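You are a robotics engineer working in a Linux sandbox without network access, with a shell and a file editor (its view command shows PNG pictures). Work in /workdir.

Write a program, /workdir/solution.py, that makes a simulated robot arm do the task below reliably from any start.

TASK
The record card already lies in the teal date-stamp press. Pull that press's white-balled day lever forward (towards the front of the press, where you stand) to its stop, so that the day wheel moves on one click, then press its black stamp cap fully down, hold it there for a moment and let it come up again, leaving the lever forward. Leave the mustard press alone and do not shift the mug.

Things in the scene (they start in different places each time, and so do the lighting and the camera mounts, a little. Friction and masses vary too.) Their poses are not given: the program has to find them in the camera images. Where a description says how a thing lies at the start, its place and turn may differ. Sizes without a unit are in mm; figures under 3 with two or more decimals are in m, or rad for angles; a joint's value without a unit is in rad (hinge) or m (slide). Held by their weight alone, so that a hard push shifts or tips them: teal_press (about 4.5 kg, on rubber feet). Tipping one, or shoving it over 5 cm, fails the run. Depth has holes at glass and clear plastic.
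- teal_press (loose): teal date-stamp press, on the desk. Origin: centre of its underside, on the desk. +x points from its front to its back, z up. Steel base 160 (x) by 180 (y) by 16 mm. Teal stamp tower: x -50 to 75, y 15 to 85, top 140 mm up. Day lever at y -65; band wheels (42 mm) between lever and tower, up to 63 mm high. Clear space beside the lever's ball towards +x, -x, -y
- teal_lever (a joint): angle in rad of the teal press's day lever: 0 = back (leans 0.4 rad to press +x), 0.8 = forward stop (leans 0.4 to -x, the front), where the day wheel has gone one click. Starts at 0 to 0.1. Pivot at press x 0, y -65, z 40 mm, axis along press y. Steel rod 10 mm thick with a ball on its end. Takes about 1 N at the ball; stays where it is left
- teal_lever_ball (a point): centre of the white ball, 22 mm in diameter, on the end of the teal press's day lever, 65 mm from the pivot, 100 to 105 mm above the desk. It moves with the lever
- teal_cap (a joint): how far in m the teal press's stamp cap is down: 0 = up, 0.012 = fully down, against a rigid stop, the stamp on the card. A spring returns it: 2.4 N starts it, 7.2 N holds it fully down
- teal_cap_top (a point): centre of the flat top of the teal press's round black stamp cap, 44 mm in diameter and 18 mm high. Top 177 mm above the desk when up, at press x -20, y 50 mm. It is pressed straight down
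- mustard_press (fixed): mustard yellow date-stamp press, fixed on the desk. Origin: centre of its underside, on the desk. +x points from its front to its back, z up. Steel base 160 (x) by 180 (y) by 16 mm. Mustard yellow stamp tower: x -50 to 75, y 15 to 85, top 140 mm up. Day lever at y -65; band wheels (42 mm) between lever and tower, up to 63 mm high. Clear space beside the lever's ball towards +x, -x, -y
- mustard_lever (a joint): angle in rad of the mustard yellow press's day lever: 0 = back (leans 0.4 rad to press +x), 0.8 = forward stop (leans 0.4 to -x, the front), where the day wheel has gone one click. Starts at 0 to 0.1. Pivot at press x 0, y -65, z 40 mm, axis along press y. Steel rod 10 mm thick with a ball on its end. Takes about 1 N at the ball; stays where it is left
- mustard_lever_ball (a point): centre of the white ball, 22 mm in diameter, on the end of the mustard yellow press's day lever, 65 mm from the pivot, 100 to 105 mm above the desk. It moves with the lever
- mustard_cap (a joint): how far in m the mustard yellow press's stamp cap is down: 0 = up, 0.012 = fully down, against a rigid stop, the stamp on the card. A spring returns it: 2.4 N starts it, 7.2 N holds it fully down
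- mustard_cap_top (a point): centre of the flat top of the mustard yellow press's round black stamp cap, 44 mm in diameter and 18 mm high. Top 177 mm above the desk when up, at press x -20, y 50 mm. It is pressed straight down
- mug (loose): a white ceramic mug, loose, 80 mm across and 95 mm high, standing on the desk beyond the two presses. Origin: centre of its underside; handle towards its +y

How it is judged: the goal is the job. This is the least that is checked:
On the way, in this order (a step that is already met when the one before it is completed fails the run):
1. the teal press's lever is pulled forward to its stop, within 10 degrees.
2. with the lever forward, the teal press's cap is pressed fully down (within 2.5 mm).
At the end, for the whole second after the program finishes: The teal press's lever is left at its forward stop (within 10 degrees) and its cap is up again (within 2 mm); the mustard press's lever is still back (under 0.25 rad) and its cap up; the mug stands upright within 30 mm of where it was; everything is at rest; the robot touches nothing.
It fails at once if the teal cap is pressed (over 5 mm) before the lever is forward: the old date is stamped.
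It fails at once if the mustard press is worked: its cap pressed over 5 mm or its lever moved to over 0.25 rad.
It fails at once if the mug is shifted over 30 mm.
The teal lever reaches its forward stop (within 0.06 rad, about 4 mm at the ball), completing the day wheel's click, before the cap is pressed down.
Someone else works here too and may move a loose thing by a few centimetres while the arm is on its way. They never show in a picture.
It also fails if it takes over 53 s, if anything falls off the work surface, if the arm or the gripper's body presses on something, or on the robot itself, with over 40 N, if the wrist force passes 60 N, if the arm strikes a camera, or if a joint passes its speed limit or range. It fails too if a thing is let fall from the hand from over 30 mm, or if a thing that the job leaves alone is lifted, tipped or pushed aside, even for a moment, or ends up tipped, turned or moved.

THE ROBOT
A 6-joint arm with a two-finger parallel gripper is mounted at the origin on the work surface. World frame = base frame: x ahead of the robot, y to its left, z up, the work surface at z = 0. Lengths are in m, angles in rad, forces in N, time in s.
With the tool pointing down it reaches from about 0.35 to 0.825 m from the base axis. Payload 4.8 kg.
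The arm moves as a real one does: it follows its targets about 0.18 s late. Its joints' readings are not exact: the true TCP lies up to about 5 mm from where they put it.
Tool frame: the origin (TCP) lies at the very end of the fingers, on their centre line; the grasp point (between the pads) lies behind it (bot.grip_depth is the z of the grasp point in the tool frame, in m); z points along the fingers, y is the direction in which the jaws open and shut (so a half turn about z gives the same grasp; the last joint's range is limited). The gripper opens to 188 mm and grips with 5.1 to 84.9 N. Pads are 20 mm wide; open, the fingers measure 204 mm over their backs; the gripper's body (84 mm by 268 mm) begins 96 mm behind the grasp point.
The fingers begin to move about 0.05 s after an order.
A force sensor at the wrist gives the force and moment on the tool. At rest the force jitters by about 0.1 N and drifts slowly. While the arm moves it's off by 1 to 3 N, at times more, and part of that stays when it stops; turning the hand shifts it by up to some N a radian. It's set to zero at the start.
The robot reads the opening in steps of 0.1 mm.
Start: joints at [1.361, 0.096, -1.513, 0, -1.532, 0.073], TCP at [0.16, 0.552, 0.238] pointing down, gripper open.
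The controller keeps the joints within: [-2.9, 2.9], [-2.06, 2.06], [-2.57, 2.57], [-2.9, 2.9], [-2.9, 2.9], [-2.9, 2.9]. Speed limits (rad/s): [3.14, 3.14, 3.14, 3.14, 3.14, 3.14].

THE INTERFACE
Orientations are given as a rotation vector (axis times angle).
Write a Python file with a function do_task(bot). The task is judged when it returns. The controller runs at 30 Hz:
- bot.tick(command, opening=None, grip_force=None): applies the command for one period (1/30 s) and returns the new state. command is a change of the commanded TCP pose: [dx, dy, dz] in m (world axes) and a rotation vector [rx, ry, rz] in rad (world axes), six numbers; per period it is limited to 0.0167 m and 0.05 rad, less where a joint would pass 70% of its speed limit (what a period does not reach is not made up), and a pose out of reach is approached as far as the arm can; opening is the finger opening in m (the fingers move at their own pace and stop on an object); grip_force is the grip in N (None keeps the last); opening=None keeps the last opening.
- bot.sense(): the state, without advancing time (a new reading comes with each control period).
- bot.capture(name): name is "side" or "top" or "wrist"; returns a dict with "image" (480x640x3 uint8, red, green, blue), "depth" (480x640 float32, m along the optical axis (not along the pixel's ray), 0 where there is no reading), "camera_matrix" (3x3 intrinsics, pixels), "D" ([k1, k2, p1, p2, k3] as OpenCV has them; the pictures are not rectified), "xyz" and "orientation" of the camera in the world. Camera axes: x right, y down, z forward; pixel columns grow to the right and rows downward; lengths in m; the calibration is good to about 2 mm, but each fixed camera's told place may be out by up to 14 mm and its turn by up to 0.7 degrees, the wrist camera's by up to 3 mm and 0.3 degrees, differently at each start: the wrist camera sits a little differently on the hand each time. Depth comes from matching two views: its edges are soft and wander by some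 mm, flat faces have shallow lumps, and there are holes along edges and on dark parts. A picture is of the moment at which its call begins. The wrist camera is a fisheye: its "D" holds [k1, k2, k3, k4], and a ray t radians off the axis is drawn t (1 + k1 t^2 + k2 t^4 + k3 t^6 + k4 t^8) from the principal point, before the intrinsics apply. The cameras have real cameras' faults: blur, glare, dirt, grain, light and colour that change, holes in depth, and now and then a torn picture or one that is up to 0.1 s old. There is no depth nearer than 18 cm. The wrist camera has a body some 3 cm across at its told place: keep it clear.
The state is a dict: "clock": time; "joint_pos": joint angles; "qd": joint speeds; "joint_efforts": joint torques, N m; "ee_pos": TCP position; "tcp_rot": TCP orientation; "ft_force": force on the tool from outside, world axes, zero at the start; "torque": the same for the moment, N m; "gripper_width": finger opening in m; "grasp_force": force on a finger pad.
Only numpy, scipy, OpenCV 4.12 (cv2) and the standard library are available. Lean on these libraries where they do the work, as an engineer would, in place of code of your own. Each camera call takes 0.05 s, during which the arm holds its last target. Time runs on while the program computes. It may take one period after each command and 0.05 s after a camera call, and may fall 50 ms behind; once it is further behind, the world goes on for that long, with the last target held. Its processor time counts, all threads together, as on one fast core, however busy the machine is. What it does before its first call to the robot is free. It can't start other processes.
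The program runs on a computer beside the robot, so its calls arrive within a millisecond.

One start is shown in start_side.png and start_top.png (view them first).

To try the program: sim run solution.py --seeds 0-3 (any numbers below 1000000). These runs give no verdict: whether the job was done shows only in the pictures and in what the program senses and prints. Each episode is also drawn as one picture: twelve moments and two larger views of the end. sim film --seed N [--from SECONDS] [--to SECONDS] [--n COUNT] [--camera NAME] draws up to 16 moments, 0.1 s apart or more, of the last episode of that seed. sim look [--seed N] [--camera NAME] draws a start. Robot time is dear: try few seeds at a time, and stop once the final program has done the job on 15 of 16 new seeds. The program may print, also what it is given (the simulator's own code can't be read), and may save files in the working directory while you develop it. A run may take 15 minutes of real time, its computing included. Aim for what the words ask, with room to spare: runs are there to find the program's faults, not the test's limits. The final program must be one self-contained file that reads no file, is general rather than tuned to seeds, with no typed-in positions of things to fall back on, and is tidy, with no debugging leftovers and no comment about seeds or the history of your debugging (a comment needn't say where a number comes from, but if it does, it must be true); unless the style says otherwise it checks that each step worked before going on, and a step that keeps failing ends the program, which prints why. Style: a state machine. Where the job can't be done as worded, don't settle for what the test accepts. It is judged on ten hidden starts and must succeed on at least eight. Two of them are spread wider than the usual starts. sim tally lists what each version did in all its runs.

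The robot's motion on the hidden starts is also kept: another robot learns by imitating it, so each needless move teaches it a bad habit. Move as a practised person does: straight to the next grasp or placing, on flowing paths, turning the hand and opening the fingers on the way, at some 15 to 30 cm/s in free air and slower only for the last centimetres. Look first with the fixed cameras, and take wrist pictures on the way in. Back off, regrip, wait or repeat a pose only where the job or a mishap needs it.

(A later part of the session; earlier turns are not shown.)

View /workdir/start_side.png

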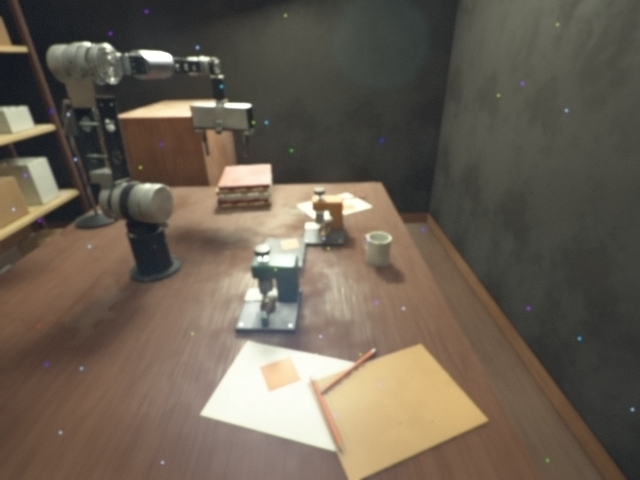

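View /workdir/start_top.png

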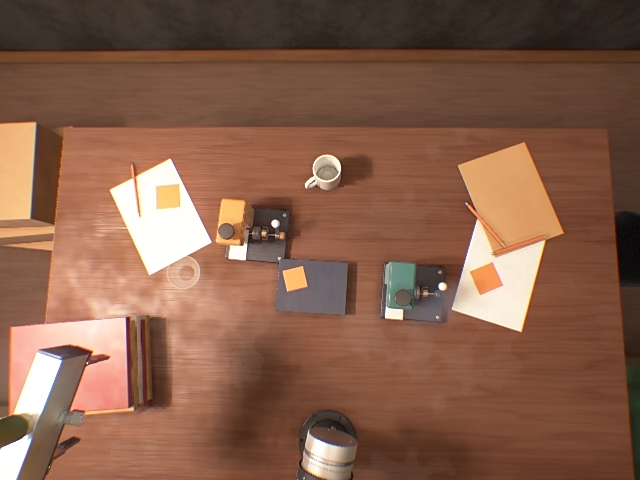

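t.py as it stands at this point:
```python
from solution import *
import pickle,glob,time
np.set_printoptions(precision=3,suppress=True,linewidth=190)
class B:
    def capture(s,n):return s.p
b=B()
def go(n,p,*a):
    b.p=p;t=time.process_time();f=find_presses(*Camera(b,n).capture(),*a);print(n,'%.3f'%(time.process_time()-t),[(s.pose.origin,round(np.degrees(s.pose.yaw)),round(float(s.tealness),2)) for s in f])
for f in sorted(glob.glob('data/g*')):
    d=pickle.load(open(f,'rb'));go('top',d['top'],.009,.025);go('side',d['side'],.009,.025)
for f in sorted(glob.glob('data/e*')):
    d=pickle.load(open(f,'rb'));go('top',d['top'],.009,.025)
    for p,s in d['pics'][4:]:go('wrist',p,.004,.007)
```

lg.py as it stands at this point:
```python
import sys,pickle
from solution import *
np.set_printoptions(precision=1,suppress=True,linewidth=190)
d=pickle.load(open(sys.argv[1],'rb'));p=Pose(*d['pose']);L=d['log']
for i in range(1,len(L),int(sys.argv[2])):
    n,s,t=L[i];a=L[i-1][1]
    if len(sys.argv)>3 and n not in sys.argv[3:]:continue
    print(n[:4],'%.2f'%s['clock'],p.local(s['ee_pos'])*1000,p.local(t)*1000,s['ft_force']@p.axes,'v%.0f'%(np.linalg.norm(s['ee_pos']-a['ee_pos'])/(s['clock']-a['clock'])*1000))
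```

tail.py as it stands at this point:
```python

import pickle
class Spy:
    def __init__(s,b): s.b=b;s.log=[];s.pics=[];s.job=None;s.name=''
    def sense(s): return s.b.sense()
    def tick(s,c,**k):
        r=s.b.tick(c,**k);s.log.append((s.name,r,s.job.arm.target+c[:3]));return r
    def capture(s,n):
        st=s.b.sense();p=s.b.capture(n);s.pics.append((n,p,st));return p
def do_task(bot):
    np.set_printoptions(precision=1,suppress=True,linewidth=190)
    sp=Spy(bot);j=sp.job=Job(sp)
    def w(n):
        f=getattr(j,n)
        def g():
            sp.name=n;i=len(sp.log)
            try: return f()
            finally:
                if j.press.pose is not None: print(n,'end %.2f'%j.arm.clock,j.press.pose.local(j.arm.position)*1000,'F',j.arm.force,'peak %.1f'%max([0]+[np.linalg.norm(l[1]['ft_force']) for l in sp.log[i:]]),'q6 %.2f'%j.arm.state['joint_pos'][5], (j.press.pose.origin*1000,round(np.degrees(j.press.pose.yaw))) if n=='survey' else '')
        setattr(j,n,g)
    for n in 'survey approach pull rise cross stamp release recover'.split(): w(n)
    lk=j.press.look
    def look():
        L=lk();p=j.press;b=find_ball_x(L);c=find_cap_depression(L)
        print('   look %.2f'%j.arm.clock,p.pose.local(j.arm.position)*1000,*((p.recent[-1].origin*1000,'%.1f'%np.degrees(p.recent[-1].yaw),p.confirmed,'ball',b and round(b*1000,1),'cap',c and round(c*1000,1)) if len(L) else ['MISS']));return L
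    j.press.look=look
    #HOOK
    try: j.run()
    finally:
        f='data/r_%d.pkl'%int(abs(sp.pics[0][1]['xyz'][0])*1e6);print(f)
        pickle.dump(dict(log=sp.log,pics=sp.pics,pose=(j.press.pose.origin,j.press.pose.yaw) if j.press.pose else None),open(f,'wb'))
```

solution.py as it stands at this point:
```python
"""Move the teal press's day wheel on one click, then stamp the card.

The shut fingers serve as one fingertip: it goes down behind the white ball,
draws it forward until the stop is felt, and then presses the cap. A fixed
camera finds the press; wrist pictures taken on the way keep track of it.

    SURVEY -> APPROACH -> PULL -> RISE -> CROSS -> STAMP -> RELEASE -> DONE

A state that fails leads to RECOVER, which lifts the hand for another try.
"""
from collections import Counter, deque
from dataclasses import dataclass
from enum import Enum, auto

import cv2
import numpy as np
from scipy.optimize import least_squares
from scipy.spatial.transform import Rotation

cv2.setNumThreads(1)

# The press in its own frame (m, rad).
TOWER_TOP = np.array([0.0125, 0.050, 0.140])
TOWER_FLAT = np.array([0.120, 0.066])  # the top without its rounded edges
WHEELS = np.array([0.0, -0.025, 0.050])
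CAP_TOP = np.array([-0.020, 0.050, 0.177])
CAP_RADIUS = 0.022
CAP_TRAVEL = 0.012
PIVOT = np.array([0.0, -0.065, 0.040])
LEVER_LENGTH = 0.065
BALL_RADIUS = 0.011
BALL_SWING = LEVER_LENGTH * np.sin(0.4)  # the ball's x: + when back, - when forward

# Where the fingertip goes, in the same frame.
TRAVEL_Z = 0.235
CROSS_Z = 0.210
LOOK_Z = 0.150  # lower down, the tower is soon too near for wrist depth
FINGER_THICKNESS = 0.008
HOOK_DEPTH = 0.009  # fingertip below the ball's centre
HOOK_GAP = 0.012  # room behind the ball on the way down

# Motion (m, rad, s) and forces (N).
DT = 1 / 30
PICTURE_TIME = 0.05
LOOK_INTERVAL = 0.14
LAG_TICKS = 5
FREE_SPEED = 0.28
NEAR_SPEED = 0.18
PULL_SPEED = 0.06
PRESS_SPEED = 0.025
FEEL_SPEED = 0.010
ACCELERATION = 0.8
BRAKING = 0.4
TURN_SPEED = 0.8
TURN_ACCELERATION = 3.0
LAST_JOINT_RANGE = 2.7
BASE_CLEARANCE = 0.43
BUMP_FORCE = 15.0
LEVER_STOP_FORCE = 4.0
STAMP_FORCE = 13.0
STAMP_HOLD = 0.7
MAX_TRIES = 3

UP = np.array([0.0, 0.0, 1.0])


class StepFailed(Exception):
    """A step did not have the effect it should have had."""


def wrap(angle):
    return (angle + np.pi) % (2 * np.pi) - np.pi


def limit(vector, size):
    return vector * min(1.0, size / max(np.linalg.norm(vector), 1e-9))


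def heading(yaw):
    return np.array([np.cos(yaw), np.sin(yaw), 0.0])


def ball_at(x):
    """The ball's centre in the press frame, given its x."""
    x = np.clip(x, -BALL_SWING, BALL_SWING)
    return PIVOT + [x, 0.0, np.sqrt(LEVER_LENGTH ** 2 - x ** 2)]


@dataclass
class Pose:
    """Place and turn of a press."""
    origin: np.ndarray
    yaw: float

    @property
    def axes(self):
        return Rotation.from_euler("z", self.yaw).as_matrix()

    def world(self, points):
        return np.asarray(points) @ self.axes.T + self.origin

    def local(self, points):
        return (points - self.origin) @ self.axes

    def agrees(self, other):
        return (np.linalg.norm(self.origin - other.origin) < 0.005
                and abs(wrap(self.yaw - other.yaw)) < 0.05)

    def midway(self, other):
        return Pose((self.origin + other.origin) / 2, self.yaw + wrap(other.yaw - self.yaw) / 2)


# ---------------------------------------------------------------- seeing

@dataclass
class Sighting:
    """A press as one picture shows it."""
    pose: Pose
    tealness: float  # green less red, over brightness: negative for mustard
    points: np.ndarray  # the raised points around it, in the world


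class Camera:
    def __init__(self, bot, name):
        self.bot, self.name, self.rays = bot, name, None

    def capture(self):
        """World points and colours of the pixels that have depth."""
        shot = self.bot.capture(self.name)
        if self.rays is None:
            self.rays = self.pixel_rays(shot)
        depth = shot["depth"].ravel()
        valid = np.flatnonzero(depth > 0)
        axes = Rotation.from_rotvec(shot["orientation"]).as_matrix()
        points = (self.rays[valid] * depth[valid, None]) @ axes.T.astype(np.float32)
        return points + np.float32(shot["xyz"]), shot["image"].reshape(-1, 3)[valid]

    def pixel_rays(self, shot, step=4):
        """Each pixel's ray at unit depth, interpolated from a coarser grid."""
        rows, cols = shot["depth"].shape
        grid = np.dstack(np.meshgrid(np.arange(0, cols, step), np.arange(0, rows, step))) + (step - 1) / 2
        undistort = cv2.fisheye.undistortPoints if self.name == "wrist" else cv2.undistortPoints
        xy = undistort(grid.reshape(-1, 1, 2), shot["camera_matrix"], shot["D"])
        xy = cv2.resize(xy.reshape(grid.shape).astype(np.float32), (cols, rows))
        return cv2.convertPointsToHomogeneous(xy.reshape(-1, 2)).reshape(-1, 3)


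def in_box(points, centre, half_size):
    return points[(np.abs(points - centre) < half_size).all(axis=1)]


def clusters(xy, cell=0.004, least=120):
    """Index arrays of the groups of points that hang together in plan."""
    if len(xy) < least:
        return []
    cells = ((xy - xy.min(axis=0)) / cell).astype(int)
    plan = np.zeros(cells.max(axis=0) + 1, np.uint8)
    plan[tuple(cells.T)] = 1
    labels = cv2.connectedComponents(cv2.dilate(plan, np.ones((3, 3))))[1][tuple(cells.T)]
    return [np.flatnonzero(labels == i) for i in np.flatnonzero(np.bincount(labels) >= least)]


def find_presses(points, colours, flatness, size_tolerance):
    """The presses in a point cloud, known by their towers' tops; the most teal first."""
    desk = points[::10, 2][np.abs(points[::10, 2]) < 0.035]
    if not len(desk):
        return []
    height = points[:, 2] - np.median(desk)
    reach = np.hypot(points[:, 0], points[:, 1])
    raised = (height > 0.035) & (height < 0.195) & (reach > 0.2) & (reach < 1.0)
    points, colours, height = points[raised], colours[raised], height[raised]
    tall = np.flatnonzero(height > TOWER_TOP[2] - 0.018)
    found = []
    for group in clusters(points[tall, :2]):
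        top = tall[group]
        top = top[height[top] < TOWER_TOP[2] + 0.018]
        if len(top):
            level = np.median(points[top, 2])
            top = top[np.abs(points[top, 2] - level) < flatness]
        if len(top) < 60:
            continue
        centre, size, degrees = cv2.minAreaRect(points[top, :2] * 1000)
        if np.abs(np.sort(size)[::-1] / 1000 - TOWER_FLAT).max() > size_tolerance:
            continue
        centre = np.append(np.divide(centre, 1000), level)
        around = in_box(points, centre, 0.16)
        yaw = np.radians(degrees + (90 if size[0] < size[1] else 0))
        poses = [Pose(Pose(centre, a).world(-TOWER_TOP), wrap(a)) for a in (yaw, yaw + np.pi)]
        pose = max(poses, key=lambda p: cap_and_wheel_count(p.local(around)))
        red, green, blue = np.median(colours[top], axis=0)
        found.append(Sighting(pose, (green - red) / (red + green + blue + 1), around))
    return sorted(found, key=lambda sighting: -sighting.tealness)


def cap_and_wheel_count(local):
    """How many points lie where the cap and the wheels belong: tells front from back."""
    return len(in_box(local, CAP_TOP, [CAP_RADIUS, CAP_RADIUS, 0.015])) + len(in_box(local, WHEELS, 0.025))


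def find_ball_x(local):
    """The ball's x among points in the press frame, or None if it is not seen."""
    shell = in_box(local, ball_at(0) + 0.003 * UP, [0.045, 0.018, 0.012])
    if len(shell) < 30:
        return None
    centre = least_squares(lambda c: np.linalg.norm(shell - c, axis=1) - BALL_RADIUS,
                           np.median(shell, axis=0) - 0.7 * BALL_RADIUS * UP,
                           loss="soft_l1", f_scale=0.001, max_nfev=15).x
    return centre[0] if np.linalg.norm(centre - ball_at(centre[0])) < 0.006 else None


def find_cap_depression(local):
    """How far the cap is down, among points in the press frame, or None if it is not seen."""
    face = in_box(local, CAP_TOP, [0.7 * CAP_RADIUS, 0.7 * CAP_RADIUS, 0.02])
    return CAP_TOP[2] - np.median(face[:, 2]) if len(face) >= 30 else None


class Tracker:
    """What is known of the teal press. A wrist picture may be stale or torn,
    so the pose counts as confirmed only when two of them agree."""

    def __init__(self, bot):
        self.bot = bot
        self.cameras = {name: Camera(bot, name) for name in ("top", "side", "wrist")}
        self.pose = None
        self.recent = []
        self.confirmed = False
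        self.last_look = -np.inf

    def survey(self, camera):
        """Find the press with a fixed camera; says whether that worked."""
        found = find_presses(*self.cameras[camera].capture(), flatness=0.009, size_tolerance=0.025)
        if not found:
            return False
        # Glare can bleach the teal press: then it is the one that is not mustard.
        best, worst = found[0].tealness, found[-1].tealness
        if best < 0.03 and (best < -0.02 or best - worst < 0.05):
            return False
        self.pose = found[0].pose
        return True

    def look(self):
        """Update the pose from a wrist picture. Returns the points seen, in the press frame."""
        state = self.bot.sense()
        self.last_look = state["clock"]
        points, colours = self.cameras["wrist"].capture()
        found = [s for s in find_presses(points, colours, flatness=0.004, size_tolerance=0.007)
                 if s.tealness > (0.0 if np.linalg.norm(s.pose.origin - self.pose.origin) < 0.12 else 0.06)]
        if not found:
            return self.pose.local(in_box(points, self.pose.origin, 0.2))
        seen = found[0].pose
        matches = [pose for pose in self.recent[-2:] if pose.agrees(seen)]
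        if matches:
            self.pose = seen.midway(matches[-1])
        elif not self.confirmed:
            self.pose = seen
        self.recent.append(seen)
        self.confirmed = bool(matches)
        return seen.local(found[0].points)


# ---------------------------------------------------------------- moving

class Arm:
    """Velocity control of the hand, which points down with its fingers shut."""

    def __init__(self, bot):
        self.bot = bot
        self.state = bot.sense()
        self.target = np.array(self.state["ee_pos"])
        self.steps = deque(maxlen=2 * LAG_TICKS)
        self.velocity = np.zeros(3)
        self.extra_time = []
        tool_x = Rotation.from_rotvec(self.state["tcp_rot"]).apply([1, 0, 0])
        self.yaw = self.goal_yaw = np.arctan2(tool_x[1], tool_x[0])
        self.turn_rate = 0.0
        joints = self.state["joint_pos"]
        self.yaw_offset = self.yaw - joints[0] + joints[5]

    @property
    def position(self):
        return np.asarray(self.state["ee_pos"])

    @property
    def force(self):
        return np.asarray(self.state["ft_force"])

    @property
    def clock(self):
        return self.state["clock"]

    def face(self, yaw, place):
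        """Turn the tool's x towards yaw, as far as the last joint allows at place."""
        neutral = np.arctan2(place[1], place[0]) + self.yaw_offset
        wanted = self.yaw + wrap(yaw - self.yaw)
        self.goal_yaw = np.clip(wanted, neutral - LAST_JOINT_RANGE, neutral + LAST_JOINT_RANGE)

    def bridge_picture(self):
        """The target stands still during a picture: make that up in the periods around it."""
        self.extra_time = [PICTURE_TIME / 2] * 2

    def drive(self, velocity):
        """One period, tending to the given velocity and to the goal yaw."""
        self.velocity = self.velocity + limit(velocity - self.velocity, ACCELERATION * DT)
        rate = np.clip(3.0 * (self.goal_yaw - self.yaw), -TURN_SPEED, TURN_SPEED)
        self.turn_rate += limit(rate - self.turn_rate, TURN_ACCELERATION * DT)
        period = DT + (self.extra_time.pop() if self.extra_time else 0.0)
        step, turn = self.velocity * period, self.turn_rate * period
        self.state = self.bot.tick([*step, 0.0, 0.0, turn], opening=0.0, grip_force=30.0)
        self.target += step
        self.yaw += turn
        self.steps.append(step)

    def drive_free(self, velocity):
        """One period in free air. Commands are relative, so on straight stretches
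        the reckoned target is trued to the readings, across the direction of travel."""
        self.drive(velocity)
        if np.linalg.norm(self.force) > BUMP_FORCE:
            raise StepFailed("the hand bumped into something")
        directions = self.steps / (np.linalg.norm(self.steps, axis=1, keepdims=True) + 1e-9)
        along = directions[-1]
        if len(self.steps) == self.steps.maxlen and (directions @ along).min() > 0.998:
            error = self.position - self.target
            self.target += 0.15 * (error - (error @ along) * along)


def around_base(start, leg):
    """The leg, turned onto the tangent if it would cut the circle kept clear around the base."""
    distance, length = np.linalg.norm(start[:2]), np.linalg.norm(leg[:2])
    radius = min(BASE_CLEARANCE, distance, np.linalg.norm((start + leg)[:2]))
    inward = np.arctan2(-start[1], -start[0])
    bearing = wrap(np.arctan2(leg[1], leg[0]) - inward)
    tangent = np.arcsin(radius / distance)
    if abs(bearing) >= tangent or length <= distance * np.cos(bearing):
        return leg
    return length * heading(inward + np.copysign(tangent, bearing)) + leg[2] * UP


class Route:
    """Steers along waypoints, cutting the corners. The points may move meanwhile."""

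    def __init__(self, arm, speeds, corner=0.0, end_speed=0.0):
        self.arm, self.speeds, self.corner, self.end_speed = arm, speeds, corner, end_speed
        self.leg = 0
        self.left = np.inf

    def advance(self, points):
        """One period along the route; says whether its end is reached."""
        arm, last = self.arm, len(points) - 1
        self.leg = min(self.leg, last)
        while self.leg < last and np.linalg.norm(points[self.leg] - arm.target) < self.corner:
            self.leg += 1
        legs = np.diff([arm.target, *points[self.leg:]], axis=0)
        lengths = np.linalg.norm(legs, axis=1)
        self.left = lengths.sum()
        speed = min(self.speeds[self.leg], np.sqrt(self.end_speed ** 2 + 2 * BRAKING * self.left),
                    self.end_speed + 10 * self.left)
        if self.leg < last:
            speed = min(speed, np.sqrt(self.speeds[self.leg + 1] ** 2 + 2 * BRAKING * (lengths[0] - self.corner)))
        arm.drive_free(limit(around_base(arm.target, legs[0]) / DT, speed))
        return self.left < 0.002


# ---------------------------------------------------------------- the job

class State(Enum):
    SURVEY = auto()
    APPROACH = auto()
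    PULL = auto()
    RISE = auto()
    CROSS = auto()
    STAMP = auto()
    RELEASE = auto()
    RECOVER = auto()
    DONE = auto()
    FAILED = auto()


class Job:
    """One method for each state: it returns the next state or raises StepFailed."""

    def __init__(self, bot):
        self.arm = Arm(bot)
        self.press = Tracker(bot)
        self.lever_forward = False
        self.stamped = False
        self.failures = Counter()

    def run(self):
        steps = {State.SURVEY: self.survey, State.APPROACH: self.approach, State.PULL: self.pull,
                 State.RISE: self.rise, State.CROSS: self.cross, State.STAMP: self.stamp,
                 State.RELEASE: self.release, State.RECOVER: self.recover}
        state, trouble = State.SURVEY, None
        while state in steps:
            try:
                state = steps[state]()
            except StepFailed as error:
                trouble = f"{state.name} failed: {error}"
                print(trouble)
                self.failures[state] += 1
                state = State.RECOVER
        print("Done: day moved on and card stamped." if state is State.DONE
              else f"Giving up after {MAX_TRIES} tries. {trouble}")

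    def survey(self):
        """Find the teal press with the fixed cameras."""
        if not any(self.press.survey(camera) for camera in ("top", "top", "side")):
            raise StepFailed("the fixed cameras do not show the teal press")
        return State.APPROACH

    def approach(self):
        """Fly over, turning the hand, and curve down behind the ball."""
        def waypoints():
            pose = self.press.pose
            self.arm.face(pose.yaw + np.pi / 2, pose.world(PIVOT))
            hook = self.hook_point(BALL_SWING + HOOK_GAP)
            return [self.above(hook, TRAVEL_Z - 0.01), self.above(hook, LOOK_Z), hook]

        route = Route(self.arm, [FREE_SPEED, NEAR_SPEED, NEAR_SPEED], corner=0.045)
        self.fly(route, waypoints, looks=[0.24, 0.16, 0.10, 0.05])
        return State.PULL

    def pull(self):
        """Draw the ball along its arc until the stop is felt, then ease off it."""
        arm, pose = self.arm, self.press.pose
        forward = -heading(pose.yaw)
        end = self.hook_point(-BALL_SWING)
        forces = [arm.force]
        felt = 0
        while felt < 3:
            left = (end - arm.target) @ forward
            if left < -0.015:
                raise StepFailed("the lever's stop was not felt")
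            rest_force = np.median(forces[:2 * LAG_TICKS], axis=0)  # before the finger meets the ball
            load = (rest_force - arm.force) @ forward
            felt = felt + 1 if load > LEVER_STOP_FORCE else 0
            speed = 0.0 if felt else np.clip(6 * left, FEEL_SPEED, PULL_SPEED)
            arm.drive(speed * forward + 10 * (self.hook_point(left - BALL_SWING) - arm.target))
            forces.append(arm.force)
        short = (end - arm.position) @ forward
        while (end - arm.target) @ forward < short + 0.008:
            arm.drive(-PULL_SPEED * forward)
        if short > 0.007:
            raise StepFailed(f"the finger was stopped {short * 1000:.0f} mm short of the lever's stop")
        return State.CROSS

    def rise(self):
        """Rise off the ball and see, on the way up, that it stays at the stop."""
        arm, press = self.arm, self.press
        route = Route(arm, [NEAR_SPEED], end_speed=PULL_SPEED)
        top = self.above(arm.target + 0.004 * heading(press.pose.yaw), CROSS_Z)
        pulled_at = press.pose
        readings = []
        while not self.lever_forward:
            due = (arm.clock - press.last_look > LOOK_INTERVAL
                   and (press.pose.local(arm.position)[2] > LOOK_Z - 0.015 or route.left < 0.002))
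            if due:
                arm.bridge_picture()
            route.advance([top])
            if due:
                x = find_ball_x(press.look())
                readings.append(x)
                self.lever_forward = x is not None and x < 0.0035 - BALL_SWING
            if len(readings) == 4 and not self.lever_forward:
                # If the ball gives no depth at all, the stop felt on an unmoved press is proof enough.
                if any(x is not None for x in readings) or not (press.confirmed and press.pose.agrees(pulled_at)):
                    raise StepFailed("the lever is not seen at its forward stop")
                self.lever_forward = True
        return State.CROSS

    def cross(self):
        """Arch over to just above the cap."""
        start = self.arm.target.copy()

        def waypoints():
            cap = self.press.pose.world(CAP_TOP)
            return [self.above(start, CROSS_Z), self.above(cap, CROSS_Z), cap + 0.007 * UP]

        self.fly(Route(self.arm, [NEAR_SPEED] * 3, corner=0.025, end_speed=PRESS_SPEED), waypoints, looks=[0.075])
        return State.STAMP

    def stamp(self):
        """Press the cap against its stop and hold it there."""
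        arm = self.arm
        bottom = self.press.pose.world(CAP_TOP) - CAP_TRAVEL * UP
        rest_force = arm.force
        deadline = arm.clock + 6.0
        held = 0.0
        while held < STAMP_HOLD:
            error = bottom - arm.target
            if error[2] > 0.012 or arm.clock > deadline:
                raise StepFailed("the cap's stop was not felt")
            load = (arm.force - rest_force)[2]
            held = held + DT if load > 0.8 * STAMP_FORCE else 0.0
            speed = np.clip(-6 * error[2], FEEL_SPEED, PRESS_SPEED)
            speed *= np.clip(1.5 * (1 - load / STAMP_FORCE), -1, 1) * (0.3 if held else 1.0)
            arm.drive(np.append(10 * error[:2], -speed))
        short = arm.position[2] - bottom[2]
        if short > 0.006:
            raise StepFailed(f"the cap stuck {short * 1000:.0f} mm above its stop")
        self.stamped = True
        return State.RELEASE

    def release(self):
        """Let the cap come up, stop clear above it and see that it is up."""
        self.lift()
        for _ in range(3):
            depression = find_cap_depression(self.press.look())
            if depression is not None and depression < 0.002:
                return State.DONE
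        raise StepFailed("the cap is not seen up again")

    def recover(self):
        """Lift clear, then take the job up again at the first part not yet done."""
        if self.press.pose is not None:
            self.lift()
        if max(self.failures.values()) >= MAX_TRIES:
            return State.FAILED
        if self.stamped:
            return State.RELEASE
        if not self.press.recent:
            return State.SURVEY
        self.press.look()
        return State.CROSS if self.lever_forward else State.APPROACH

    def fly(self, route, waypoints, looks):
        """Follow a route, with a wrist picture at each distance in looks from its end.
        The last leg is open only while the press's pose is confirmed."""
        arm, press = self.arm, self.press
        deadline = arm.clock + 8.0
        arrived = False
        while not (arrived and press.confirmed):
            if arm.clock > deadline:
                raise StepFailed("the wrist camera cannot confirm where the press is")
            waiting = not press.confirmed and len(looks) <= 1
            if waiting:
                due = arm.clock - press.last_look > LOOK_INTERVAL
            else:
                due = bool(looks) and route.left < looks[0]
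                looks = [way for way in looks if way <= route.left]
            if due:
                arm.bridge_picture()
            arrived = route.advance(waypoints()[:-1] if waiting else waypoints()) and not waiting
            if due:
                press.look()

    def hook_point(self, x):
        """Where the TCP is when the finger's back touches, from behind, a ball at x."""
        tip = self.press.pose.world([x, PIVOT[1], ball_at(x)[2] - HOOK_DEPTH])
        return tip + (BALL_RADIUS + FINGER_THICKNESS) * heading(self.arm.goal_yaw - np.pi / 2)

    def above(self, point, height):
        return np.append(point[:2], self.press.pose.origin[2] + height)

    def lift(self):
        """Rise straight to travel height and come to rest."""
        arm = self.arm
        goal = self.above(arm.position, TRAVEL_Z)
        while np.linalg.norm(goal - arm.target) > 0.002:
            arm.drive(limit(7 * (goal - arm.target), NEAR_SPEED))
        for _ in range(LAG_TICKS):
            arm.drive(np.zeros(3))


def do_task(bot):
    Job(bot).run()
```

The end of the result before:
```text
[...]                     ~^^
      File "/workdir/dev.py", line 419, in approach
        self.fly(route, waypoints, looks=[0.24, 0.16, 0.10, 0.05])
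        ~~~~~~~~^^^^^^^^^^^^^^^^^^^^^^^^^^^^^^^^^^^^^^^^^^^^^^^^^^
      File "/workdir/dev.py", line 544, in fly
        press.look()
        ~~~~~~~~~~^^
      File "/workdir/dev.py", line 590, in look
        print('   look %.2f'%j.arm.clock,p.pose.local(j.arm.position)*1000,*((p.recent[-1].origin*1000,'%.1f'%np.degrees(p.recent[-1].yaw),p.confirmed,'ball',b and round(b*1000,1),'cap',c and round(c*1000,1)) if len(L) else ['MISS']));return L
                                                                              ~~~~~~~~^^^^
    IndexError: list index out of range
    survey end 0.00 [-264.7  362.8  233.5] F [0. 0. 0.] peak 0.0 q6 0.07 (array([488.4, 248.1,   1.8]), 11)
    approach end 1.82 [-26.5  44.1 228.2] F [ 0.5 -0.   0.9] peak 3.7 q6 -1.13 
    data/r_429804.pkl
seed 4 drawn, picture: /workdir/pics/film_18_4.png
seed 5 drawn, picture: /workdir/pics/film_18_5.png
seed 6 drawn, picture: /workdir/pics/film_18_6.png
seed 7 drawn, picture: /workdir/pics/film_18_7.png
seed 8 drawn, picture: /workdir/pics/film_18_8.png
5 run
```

```bash
cd /workdir; cat > t.py <<'E'
from solution import *
import pickle,glob
np.set_printoptions(precision=1,suppress=True,linewidth=190)
class B:
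    def capture(s,n):return s.p
b=B()
for f in sorted(glob.glob('data/r*')):
    d=pickle.load(open(f,'rb'));pose=Pose(*d['pose']);st=[s for n,s,t in d['log'] if n=='stamp']
    if not st: continue
    print(f,'stop err %.1f'%(pose.local(st[-1]['ee_pos'])[2]*1000-165),'stop z read %.1f'%(st[-1]['ee_pos'][2]*1000-165),'org %.1f'%(pose.origin[2]*1000))
    for n,p,s in d['pics'][2:5]:
        b.p=p;P,_=Camera(b,n).capture();T=Rotation.from_rotvec(s['tcp_rot']).inv().apply(P-s['ee_pos'])*1000
        F=in_box(T,0,20);L=pose.local(P);D=in_box(L,0,[.2,.2,.009]);Tw=in_box(L,TOWER_TOP,[.05,.03,.008])
        print('   ',len(F),np.median(F[:,:2],0),np.percentile(F[:,2],[90,95,99]),'desk %.1f tower %.1f'%(np.median(D[:,2])*1000,np.median(Tw[:,2])*1000))
E
python3 t.py; python3 lg.py data/r_396570.pkl 2 stamp
```

```text
data/r_388659.pkl stop err 1.3 stop z read -3.0 org -4.3
    125 [ 9.7 -1.6] [-2.5  0.5  8.2] desk -0.3 tower 140.1
    134 [ 9.6 -1.5] [-4.1 -0.   8.5] desk -0.3 tower 139.9
    141 [ 9.6 -1.4] [-5.4 -2.9  4.3] desk -0.2 tower 140.0
data/r_393874.pkl stop err -0.8 stop z read -2.9 org -2.0
    111 [ 9.3 -1.3] [-4.5 -2.8 -0.4] desk 1.2 tower 140.6
    127 [ 9.4 -1.9] [-6.5 -2.8  4. ] desk 0.8 tower 140.3
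    109 [ 9.2 -2.4] [-5.1 -1.  12.2] desk 0.5 tower 140.1
data/r_396570.pkl stop err 4.9 stop z read -3.4 org -8.3
    169 [ 9.8 -0.9] [-1.4  4.1 11.9] desk -0.6 tower 140.0
    160 [ 9.6 -0.5] [-0.3  2.7  7.2] desk -0.6 tower 140.0
    167 [ 9.6 -0.4] [ 0.4  5.5 10.6] desk -0.4 tower 140.3
data/r_407981.pkl stop err 0.8 stop z read -3.3 org -4.1
    134 [12.3 -0.8] [-0.4  4.2 13.3] desk 0.9 tower 140.1
    126 [12.8 -0.4] [-1.4  4.9 15.3] desk 0.7 tower 139.9
    122 [12.9 -0.3] [-4.2 -1.1  4.7] desk 0.4 tower 139.7
data/r_424415.pkl stop err -0.4 stop z read -2.9 org -2.6
    72 [10.2  3. ] [-0.9  7.5 13.7] desk 0.4 tower 140.4
    125 [10.   0.2] [-5.3 -2.7  1.9] desk 0.3 tower 140.1
    135 [10.  -0.3] [-5.9  0.7 15.6] desk 0.2 tower 140.1
data/r_431610.pkl stop err 0.5 stop z read -3.2 org -3.7
    128 [9.4 0.8] [-3.7 -1.3  1.3] desk -0.9 tower 140.1
    131 [9.2 0.4] [-3.   1.9 10.1] desk -0.9 tower 140.1
    102 [ 9.4 -1. ] [-4.6 -1.7  2.2] desk -0.7 tower 140.3
stam 7.03 [-18.7  52.1 190.5] [-19.4  49.8 182.3] [ 0.5 -0.8 -0.7] v81
stam 7.10 [-19.6  51.5 186.7] [-19.4  49.9 180.7] [ 0.1 -0.7 -0.4] v53
stam 7.17 [-20.   51.4 184. ] [-19.4  50.  179. ] [ 0.2 -0.4 -0.2] v38
stam 7.23 [-20.   51.1 181.8] [-19.4  50.  177.3] [-0.   0.2  1.2] v31
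stam 7.30 [-20.   51.  180.5] [-19.4  50.  175.7] [0.3 0.7 3.2] v20
stam 7.37 [-20.   50.9 178.7] [-19.4  50.  174. ] [-0.5  1.9  3.4] v28
stam 7.43 [-20.   50.9 176.9] [-19.4  50.  172.3] [-1.1  3.1  4. ] v27
stam 7.50 [-20.   50.8 175.1] [-19.4  50.  170.7] [-1.7  3.7  4.9] v26
stam 7.57 [-20.   50.8 173.4] [-19.4  50.  169.2] [-1.8  4.5  5.7] v26
stam 7.63 [-20.   50.8 171.8] [-19.4  50.  168. ] [-2.1  4.9  5.9] v23
stam 7.70 [-20.   50.7 170.4] [-19.4  50.  167.1] [-1.7  4.9  6.6] v20
stam 7.77 [-20.   50.7 170. ] [-19.4  50.  166.8] [-2.3  5.  11.2] v0
stam 7.83 [-20.   50.7 170. ] [-19.4  50.  166.8] [-2.1  5.3 13.1] v1
stam 7.90 [-20.   50.7 169.9] [-19.4  50.  166.8] [-2.   5.6 14.3] v0
stam 7.97 [-20.   50.7 169.9] [-19.4  50.  166.8] [-2.1  5.6 14.8] v0
stam 8.03 [-20.   50.7 169.9] [-19.4  50.  166.9] [-2.3  5.7 15.1] v0
stam 8.10 [-20.   50.7 169.9] [-19.4  50.  166.9] [-2.3  5.6 15.1] v0
stam 8.17 [-20.   50.7 169.9] [-19.4  50.  167. ] [-2.3  5.5 15. ] v0
stam 8.23 [-20.   50.7 169.9] [-19.4  50.  167.1] [-2.2  5.6 15. ] v0
stam 8.30 [-20.   50.7 169.9] [-19.4  50.  167.1] [-2.2  5.7 15. ] v0
stam 8.37 [-20.   50.7 169.9] [-19.4  50.  167.2] [-2.1  5.6 15. ] v0
stam 8.43 [-20.   50.7 169.9] [-19.4  50.  167.3] [-2.   5.6 15. ] v0
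```

```bash
cd /workdir; python3 - <<'E'
s=open('solution.py').read()
def rep(a,b):
    global s
    assert s.count(a)==1,a
    s=s.replace(a,b)
rep('''lever's stop")
        return State.CROSS''','''lever's stop")
        return State.RISE''')
rep('''    def midway(''','''    def on_desk(self):
        """The press stands at z = 0, to within the error of the arm's own readings."""
        return Pose(np.append(self.origin[:2], np.clip(self.origin[2], -ARM_ERROR, ARM_ERROR)), self.yaw)

    def midway(''')
rep("BASE_CLEARANCE = 0.43\n","BASE_CLEARANCE = 0.43\nARM_ERROR = 0.005\n")
rep("self.pose = found[0].pose","self.pose = found[0].pose.on_desk()")
rep("seen.midway(matches[-1])","seen.midway(matches[-1]).on_desk()")
rep("self.pose = seen\n","self.pose = seen.on_desk()\n")
rep("            return self.pose.local(in_box(points, self.pose.origin, 0.2))","            last = self.recent[-1] if self.recent else self.pose\n            return last.local(in_box(points, last.origin, 0.2))")
open('solution.py','w').write(s)
s=open('tail.py').read()
rep("L=lk();","k=len(j.press.recent);L=lk();")
rep("if len(L) else ['MISS']","if len(p.recent)>k else ['MISS',b,c]")
open('tail.py','w').write(s)
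E
cat solution.py tail.py > dev.py; sim run dev.py --seeds 8,11,12,13,15,16
```

```text
seed 8: ran (11.0 s)
  peaks (forces smoothed over 0.04 s; joint_speed as a share of its limit): {'wrist_N': 13.97, 'joint_speed': 0.38}
  printed:
    survey end 0.00 [-264.7  362.8  233.5] F [0. 0. 0.] peak 0.0 q6 0.07 (array([488.4, 248.1,   1.8]), 11)
       look 1.82 [-26.5  44.1 228.2] MISS None 0.0041303331851959
       look 2.07 [ 15.5 -19.  231.1] [486.4 254.3  -2.7] 12.7 False ball 23.1 cap 0.1
       look 2.48 [ 53.6 -65.6 204.9] [486.8 253.6  -3.1] 12.3 True ball 24.6 cap -0.1
       look 2.73 [ 55.4 -66.9 161.2] [487.6 253.9  -3.3] 12.9 True ball 22.2 cap None
    approach end 3.12 [ 55.9 -66.9 101.9] F [ 0.8 -1.2 -0.5] peak 3.7 q6 -1.37 
    pull end 5.05 [ -5.9 -66.2  91.1] F [ 2.5 -0.9  1.7] peak 8.5 q6 -1.34 
       look 5.65 [  7.9 -65.3 145.8] [486.8 253.3  -3.1] 12.9 True ball -26.1 cap None
    rise end 5.65 [  7.9 -65.3 145.8] F [ 0.3 -0.7 -0.6] peak 2.1 q6 -1.35 
       look 6.37 [ -4.1 -11.4 217.5] [485.5 254.2  -2.7] 12.5 True ball None cap 0.1
    cross end 6.85 [-21.2  53.3 195.5] F [ 0.2 -0.1 -0.2] peak 3.7 q6 -1.13 
    stamp end 8.82 [-20.5  49.8 164.8] F [-2.1  2.3 13.4] peak 14.0 q6 -1.14 
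       look 9.65 [-19.8  45.9 229.4] [485.7 254.7  -2.4] 12.6 True ball -25.5 cap 0.0
    release end 9.65 [-19.8  45.9 229.4] F [ 0.9 -0.4  0.3] peak 14.0 q6 -1.14 
    Done: day moved on and card stamped.
    data/r_429804.pkl
seed 11: ran (11.37 s)
  peaks (forces smoothed over 0.04 s; joint_speed as a share of its limit): {'wrist_N': 11.43, 'joint_speed': 0.17}
  printed:
    survey end 0.00 [-511.4   99.6  233.9] F [0. 0. 0.] peak 0.0 q6 0.07 (array([572.7, 236.5,   1.4]), -26)
       look 2.02 [-91.2 -31.6 233.7] [590.  232.5  -4.2] -25.4 False ball 23.3 cap 0.0
       look 2.33 [ -8.7 -55.9 230.7] [589.6 231.4  -4.9] -25.7 True ball 22.8 cap 0.1
       look 2.72 [ 48.1 -61.8 203.7] [591.1 231.4  -5.3] -25.3 True ball 22.1 cap 0.2
       look 3.00 [ 55.3 -61.9 155.5] [590.4 231.9  -5.5] -26.7 True ball 24.4 cap None
    approach end 3.35 [ 57.4 -63.9 101.7] F [-0.4 -0.1 -0.8] peak 3.3 q6 -0.82 
    pull end 5.58 [ -8.1 -64.9  90.1] F [ 2.5 -2.1 -2.4] peak 6.7 q6 -0.73 
       look 6.18 [  8.7 -64.2 145.9] [589.6 231.8  -5.2] -25.7 True ball -25.2 cap None
    rise end 6.18 [  8.7 -64.2 145.9] F [-0.4 -0.1 -0.2] peak 2.2 q6 -0.76 
       look 6.87 [ -3.7 -16.3 217.6] [589.6 233.7  -4.7] -26.4 True ball None cap 0.2
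    cross end 7.32 [-22.2  49.9 195.5] F [-1.5  0.8 -1.4] peak 3.9 q6 -0.61 
    stamp end 9.18 [-20.1  51.  166.5] F [-0.8  1.1 11.3] peak 11.6 q6 -0.61 
       look 10.02 [-19.4  49.3 229.5] [589.6 234.1  -4.5] -25.9 True ball None cap 0.2
    release end 10.02 [-19.4  49.3 229.5] F [-0.1 -0.2  0.3] peak 11.6 q6 -0.60 
    Done: day moved on and card stamped.
    data/r_400627.pkl
seed 12: ran (12.8 s)
  peaks (forces smoothed over 0.04 s; joint_speed as a share of its limit): {'wrist_N': 12.82, 'joint_speed': 0.21}
  printed:
    survey end 0.00 [-804.1  466.1  240.3] F [0. 0. 0.] peak 0.0 q6 0.07 (array([ 582.5, -273.8,   -5. ]), -33)
       look 3.55 [-50.1  21.8 226.2] [ 580.1 -282.2   -3.3] -32.9 False ball 18.8 cap -0.5
       look 3.83 [  8.7 -26.6 225. ] [ 580.1 -283.3   -3.4] -33.6 True ball 18.0 cap -0.4
       look 4.22 [ 50.5 -61.5 201.1] [ 580.4 -283.9   -3.3] -33.5 True ball 18.6 cap -0.5
       look 4.47 [ 57.1 -63.4 160.3] [ 580.6 -283.4   -3.3] -34.0 True ball 18.4 cap None
    approach end 4.85 [ 57.2 -65.4 100.9] F [-0.  -0.1 -0.6] peak 2.7 q6 -1.49 
    pull end 6.85 [ -5.7 -65.9  90.4] F [ 0.5 -0.8 -0.5] peak 7.3 q6 -1.47 
       look 7.45 [  9.7 -64.8 145.5] [ 579.8 -283.6   -3.3] -34.0 True ball -25.6 cap None
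    rise end 7.45 [  9.7 -64.8 145.5] F [ 0.5 -0.3  0.8] peak 1.8 q6 -1.47 
       look 8.17 [ -3.7 -10.9 218. ] [ 580.1 -283.    -3.3] -33.5 True ball None cap -0.4
    cross end 8.65 [-21.   53.8 193.7] F [ 0.2  0.6 -0.3] peak 4.1 q6 -1.29 
    stamp end 10.62 [-20.   50.  164.9] F [ 0.9  3.1 12.6] peak 13.1 q6 -1.29 
       look 11.45 [-19.4  47.4 229.6] [ 579.6 -282.5   -3.3] -33.7 True ball None cap -0.5
    release end 11.45 [-19.4  47.4 229.6] F [-0.1  0.2  0.3] peak 13.1 q6 -1.29 
    Done: day moved on and card stamped.
    data/r_413400.pkl
seed 13: ran (12.3 s)
  peaks (forces smoothed over 0.04 s; joint_speed as a share of its limit): {'wrist_N': 14.93, 'joint_speed': 0.21}
  printed:
    survey end 0.00 [-460.5  634.4  230.3] F [0. 0. 0.] peak 0.0 q6 0.07 (array([ 555.7, -122.8,    5. ]), -6)
       look 3.02 [-15.8  59.6 234.3] [ 548.  -135.2   -2.9] -5.2 False ball None cap -0.3
       look 3.30 [ 27.2  -5.9 231.6] [ 548.5 -136.5   -2.9] -5.0 True ball None cap -0.2
       look 3.68 [ 53.2 -56.  203.2] [ 548.4 -136.9   -2.9] -5.8 True ball 20.7 cap -0.2
       look 3.93 [ 56.1 -61.3 160.5] [ 549.3 -137.3   -2.9] -5.6 True ball 19.6 cap None
    approach end 4.32 [ 56.2 -65.4 101.1] F [ 0.   0.3 -0.6] peak 2.4 q6 -1.75 
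    pull end 6.42 [ -7.6 -66.3  90.3] F [ 1.5 -0.4  0.3] peak 7.6 q6 -1.76 
       look 7.02 [  6.5 -66.5 145.6] [ 548.5 -137.7   -2.8] -5.1 True ball -25.7 cap None
    rise end 7.02 [  6.5 -66.5 145.6] F [ 1.  -1.1 -0.4] peak 1.9 q6 -1.76 
       look 7.70 [ -3.3 -16.3 218.3] [ 547.8 -136.5   -2.9] -5.7 True ball None cap -0.3
    cross end 8.15 [-20.2  48.2 195.7] F [0.2 0.7 0.1] peak 2.9 q6 -1.56 
    stamp end 10.12 [-19.9  49.6 164.6] F [-3.8  1.7 14.4] peak 15.1 q6 -1.55 
       look 10.95 [-19.6  48.8 229.8] [ 547.9 -136.2   -2.9] -5.6 True ball None cap -0.3
    release end 10.95 [-19.6  48.8 229.8] F [0.2 0.  0.5] peak 15.1 q6 -1.55 
    Done: day moved on and card stamped.
    data/r_432199.pkl
seed 15: ran (11.17 s)
  peaks (forces smoothed over 0.04 s; joint_speed as a share of its limit): {'wrist_N': 11.85, 'joint_speed': 0.19}
  printed:
    survey end 0.00 [-435.7   76.3  230.3] F [0. 0. 0.] peak 0.0 q6 0.07 (array([489.8, 259.7,   5. ]), -32)
       look 1.75 [-69.2 -27.4 234.2] [488.2 255.9  -2. ] -31.4 False ball 20.3 cap -0.1
       look 2.00 [ -3.4 -47.5 231.7] [487.8 255.8  -2.2] -31.8 True ball 18.7 cap -0.1
       look 2.38 [ 50.6 -60.6 204.5] [488.8 255.4  -2.4] -32.2 True ball 19.1 cap -0.2
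       look 2.63 [ 54.8 -63.  160.7] [489.1 255.2  -2.5] -32.0 True ball 18.7 cap None
    approach end 3.02 [ 57.2 -65.  101.7] F [ 0.6 -0.4 -0.3] peak 5.0 q6 -0.61 
    pull end 5.02 [ -3.6 -65.9  90.8] F [ 2.9 -1.4  4.2] peak 9.7 q6 -0.50 
       look 5.62 [ 10.  -64.8 145.5] [488.4 255.5  -2.5] -31.8 True ball -25.3 cap None
    rise end 5.62 [ 10.  -64.8 145.5] F [ 0.4 -0.2 -1.4] peak 4.2 q6 -0.53 
       look 6.33 [ -3.4 -12.5 216.2] [488.1 256.4  -2. ] -32.5 True ball None cap -0.0
    cross end 6.82 [-22.9  54.9 194. ] F [ 0.1  1.5 -0.8] peak 4.1 q6 -0.38 
    stamp end 8.98 [-19.1  50.1 164. ] F [-0.1  0.2 12.2] peak 12.3 q6 -0.39 
       look 9.82 [-18.   48.4 229.5] [488.8 257.2  -1.7] -31.9 True ball -26.2 cap -0.3
    release end 9.82 [-18.   48.4 229.5] F [ 0.4 -0.3  0.7] peak 12.2 q6 -0.39 
    Done: day moved on and card stamped.
    data/r_409836.pkl
seed 16: ran (11.9 s)
  peaks (forces smoothed over 0.04 s; joint_speed as a share of its limit): {'wrist_N': 14.26, 'joint_speed': 0.33}
  printed:
    survey end 0.00 [-186.9  796.5  232.8] F [0. 0. 0.] peak 0.0 q6 0.07 (array([ 444. , -213.4,    2.6]), 7)
       look 3.15 [ 32.3  60.  232.4] [ 452.4 -204.5   -3.4] 7.6 False ball None cap -0.4
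       look 3.37 [ 38.7  -1.1 231.5] [ 452.4 -205.4   -3.4] 6.8 True ball None cap -0.5
       look 3.75 [ 54.7 -57.9 203.9] [ 452.3 -205.4   -3.5] 5.9 True ball 24.3 cap -0.4
       look 4.03 [ 57.2 -64.9 156.7] [ 453.  -205.5   -3.4] 6.9 True ball 23.0 cap None
    approach end 4.38 [ 55.6 -66.3 102.5] F [ 0.1 -0.2 -0.8] peak 3.7 q6 -2.09 
    pull end 6.12 [ -5.4 -66.2  91.8] F [5.6 3.8 4.8] peak 9.1 q6 -2.14 
       look 6.72 [  7.1 -67.  145.6] [ 453.  -206.1   -3.2] 6.8 True ball -26.2 cap None
    rise end 6.72 [  7.1 -67.  145.6] F [-0.2  0.5 -0.2] peak 5.5 q6 -2.13 
       look 7.43 [ -5.2 -11.8 218.5] [ 452.4 -205.7   -3.4] 7.6 True ball None cap -0.5
    cross end 7.92 [-21.7  54.3 194.4] F [ 0.7  0.5 -0.6] peak 3.5 q6 -1.94 
    stamp end 9.72 [-20.6  50.2 165.4] F [-2.4  4.  13.5] peak 14.5 q6 -1.95 
       look 10.55 [-20.6  49.6 229.5] [ 451.3 -205.9   -3.3] 6.8 True ball -23.5 cap -0.5
    release end 10.55 [-20.6  49.6 229.5] F [0.4 0.  0.3] peak 14.3 q6 -1.95 
    Done: day moved on and card stamped.
    data/r_403070.pkl
seed 8 drawn, picture: /workdir/pics/film_24_8.png
seed 11 drawn, picture: /workdir/pics/film_24_11.png
seed 12 drawn, picture: /workdir/pics/film_24_12.png
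seed 13 drawn, picture: /workdir/pics/film_24_13.png
seed 15 drawn, picture: /workdir/pics/film_24_15.png
seed 16 drawn, picture: /workdir/pics/film_24_16.png
6 run
```

```bash
cd /workdir; python3 - <<'E'
s=open('solution.py').read()
def rep(a,b):
    global s
    assert s.count(a)==1,a
    s=s.replace(a,b)
rep('''            return [self.above(hook, TRAVEL_Z - 0.01), self.above(hook, LOOK_Z), hook]
''','''            if route.leg == 2:  # after a late correction, stay over the ball until nearly in line
                hook[2] += np.clip(3 * (np.linalg.norm((hook - self.arm.target)[:2]) - 0.015), 0.0, 0.06)
            return [self.above(hook, TRAVEL_Z - 0.01), self.above(hook, LOOK_Z), hook]
''')
rep("0.10, 0.05])","0.10, 0.055])")
open('solution.py','w').write(s)
t=open('tail.py').read()
hook='''cap0=sp.capture;cnt=[0];seen=[False]
    def cap(n):
        st=bot.sense();p=dict(cap0(n));cnt[0]+=n=='wrist'
        %s
        return p
    sp.capture=cap'''
for name,code in dict(late="if cnt[0]<=3: p['xyz']=p['xyz']+[-.035,.008,0]",
   stale="if cnt[0] in (2,4,7,9): p['xyz']=p['xyz']+j.arm.velocity*.1",
   miss="if not j.failures and sp.name in('survey','approach'): p['xyz']=p['xyz']+[0,-.035,0]").items():
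    open(f'f_{name}.py','w').write(s+t.replace('#HOOK',hook%code))
E
sim run f_late.py --seeds 17; sim run f_stale.py --seeds 14; sim run f_miss.py --seeds 10
```

```text
seed 17: ran (13.67 s)
  peaks (forces smoothed over 0.04 s; joint_speed as a share of its limit): {'wrist_N': 20.21, 'joint_speed': 0.2}
  printed:
    survey end 0.00 [-458.4  312.1  240.3] F [0. 0. 0.] peak 0.0 q6 0.07 (array([492.1, 110. ,  -5. ]), -19)
       look 2.18 [-69.7  18.1 226.2] [504.7  99.6  -2.6] -18.9 False ball 24.0 cap -0.3
       look 2.50 [  0.6 -31.3 225. ] [505.4  99.   -2.9] -18.4 True ball 22.5 cap -0.3
       look 2.88 [ 51.1 -60.3 203.3] [505.   99.5  -3.1] -19.3 True ball 22.5 cap -0.2
       look 3.13 [ 57.1 -62.6 161.9] [540.6  90.9  -3. ] -18.7 False ball 21.1 cap None
       look 3.32 [ 58.3 -63.5 129.9] MISS 0.021174390163500024 None
       look 3.50 [ 61.8 -64.4 109.7] MISS None None
    approach end 3.58 [ 62.  -64.4 109.2] F [-0.2  0.1 20.5] peak 20.5 q6 -1.13 
    APPROACH failed: the hand bumped into something
       look 4.68 [ 26.5 -68.5 229.8] [540.1  91.1  -3.2] -18.8 True ball 24.5 cap -0.3
    recover end 4.68 [ 26.5 -68.5 229.8] F [0.2 0.  0.1] peak 20.7 q6 -1.13 
       look 4.80 [ 26.6 -68.2 231.3] [540.2  91.   -3.2] -18.9 True ball 23.7 cap -0.2
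       look 5.22 [ 38.  -67.2 203.6] [540.9  91.6  -3.1] -18.9 True ball 24.6 cap -0.2
       look 5.47 [ 47.3 -66.4 159.3] [540.5  91.6  -3. ] -19.1 True ball 24.6 cap None
    approach end 5.85 [ 54.9 -65.5 101. ] F [-0.  0. -1.] peak 2.8 q6 -1.15 
    pull end 7.78 [ -5.7 -65.   90.7] F [ 1.3 -2.4  2.8] peak 6.8 q6 -1.10 
       look 8.38 [  8.6 -63.8 145.3] [540.2  90.8  -2.9] -18.4 True ball -26.5 cap None
    rise end 8.38 [  8.6 -63.8 145.3] F [ 0.4 -0.5 -1. ] peak 1.4 q6 -1.11 
       look 9.07 [ -4.8 -16.4 218.1] [540.4  91.8  -3. ] -18.5 True ball None cap -0.3
    cross end 9.52 [-18.3  51.1 198.4] F [-0.1  1.5  0.9] peak 3.5 q6 -0.91 
    stamp end 11.48 [-19.8  50.5 164.7] F [-0.5  1.4 14. ] peak 14.3 q6 -0.90 
       look 12.32 [-19.7  48.2 229.5] [539.3  93.7  -2.8] -19.4 True ball None cap -0.1
    release end 12.32 [-19.7  48.2 229.5] F [ 0.2 -0.1  0.4] peak 14.1 q6 -0.90 
    Done: day moved on and card stamped.
    data/r_431438.pkl
seed 17 drawn, picture: /workdir/pics/film_25_17.png
1 run
seed 14: ran (13.42 s)
  peaks (forces smoothed over 0.04 s; joint_speed as a share of its limit): {'wrist_N': 14.43, 'joint_speed': 0.26}
  printed:
    survey end 0.00 [-328.7  672.   233.8] F [0. 0. 0.] peak 0.0 q6 0.07 (array([ 500.9, -111.8,    1.5]), 1)
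       look 2.88 [  0.5  72.8 230. ] [ 504.6 -125.4   -1.6] 3.8 False ball None cap None
       look 3.20 [ 24.2   7.9 231.3] [ 513.1 -140.6   -6.8] 4.2 False ball None cap -0.2
       look 3.58 [ 53.4 -59.5 201. ] [ 507.  -127.7   -1.7] 2.9 True ball 18.7 cap -0.2
       look 3.83 [ 59.4 -69.5 160.5] [ 505.8 -127.2  -19.9] 3.5 False ball 20.0 cap None
       look 4.02 [ 58.2 -69.2 128.5] MISS None None
       look 4.20 [ 56.  -68.5 106.3] MISS None None
       look 4.38 [ 54.9 -68.4 102.2] MISS 0.011394146580856745 None
       look 4.57 [ 50.9 -66.3 113.4] MISS None None
       look 4.75 [ 54.1 -66.3 138.2] [ 507.  -127.2   -1.8] 3.7 True ball 19.1 cap None
    approach end 5.40 [ 56.1 -66.3 102.3] F [ 0.1 -0.4 -1.1] peak 2.9 q6 -1.88 
    pull end 7.47 [ -7.3 -66.5  90.8] F [2.  0.6 1.4] peak 7.9 q6 -1.92 
       look 8.07 [  6.5 -66.7 146.2] [ 506.4 -128.5   -2.1] 4.3 True ball -26.4 cap None
    rise end 8.07 [  6.5 -66.7 146.2] F [ 0.2  1.  -0.2] peak 1.6 q6 -1.91 
       look 8.72 [ -3.8 -14.9 214.1] [ 505.2 -127.2   -1.7] 3.7 True ball None cap -0.2
    cross end 9.20 [-21.4  51.8 193.6] F [ 0.1  1.2 -0.5] peak 4.8 q6 -1.71 
    stamp end 11.23 [-20.1  49.6 163.9] F [-3.6  3.4 13.5] peak 14.7 q6 -1.71 
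       look 12.07 [-19.8  47.7 229.5] [ 505.8 -126.6   -1.6] 5.0 True ball None cap -0.2
    release end 12.07 [-19.8  47.7 229.5] F [-0.  -0.1  0.2] peak 14.5 q6 -1.71 
    Done: day moved on and card stamped.
    data/r_428008.pkl
seed 14 drawn, picture: /workdir/pics/film_26_14.png
1 run
seed 10: ran (16.68 s)
  peaks (forces smoothed over 0.04 s; joint_speed as a share of its limit): {'wrist_N': 14.02, 'joint_speed': 0.23}
  printed:
    survey end 0.00 [-356.4  464.8  238.2] F [0. 0. 0.] peak 0.0 q6 0.07 (array([492. ,  71.6,  -2.9]), -3)
       look 2.32 [-22.2  43.3 229.2] [488.7  69.   -4. ] -1.2 False ball 21.2 cap -0.2
       look 2.57 [ 17.8 -11.8 227.4] [489.9  67.6  -4. ] -0.8 True ball 18.8 cap -0.1
       look 2.95 [ 51.7 -56.8 204.1] [490.8  66.3  -4.3] -1.3 True ball 18.1 cap -0.3
       look 3.20 [ 55.4 -61.6 161.7] [490.6  67.2  -4.5] -1.4 True ball 18.8 cap None
    approach end 3.58 [ 56.3 -65.2 102.3] F [ 0.1 -0.4 -1. ] peak 3.5 q6 -1.47 
    pull end 6.45 [-19.8 -66.2  90.3] F [ 0.1 -0.1  0.2] peak 1.9 q6 -1.46 
    PULL failed: the lever's stop was not felt
       look 7.68 [-20.6 -66.1 230.5] [487.1 102.6  -4.3] -2.7 False ball 24.2 cap -0.2
    recover end 7.68 [-20.6 -66.1 230.5] F [ 0.3 -0.1  0.2] peak 2.0 q6 -1.46 
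       look 7.80 [ -21.3 -100.1  231.6] [489.5 100.8  -4.2] 0.2 False ball 17.7 cap -0.2
       look 8.15 [  0.2 -96.6 231.6] [490.  101.3  -4.2] -0.4 True ball 17.8 cap -0.2
       look 8.53 [ 48.1 -73.6 203.2] [491.3 102.1  -4.1] -0.9 True ball 17.6 cap -0.1
       look 8.78 [ 54.5 -69.6 162.4] [491.1 102.4  -4.4] -0.5 True ball 17.2 cap None
    approach end 9.17 [ 55.7 -66.8 102.7] F [ 0.2  0.3 -0.5] peak 2.1 q6 -1.42 
    pull end 11.00 [ -6.5 -65.6  91.7] F [ 3.8 -1.3  5.6] peak 8.0 q6 -1.39 
       look 11.60 [  7.7 -64.5 145.9] [489.4 102.5  -4.5] -1.5 True ball -24.4 cap None
    rise end 11.60 [  7.7 -64.5 145.9] F [ 0.5 -0.5  0.3] peak 3.3 q6 -1.40 
       look 12.25 [ -3.5 -15.5 213.1] [489.2 103.7  -4.1] -1.4 True ball None cap -0.2
    cross end 12.70 [-20.5  50.6 199.5] F [-0.1  0.8 -0.5] peak 2.9 q6 -1.16 
    stamp end 14.50 [-21.6  50.7 166.3] F [-2.3  4.8 13. ] peak 14.3 q6 -1.16 
       look 15.33 [-22.2  47.5 229.6] [489.5 104.5  -3.9] -0.7 True ball -26.0 cap -0.2
    release end 15.33 [-22.2  47.5 229.6] F [-0.  -0.4  0.1] peak 14.1 q6 -1.16 
    Done: day moved on and card stamped.
    data/r_435441.pkl
seed 10 drawn, picture: /workdir/pics/film_27_10.png
1 run
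```

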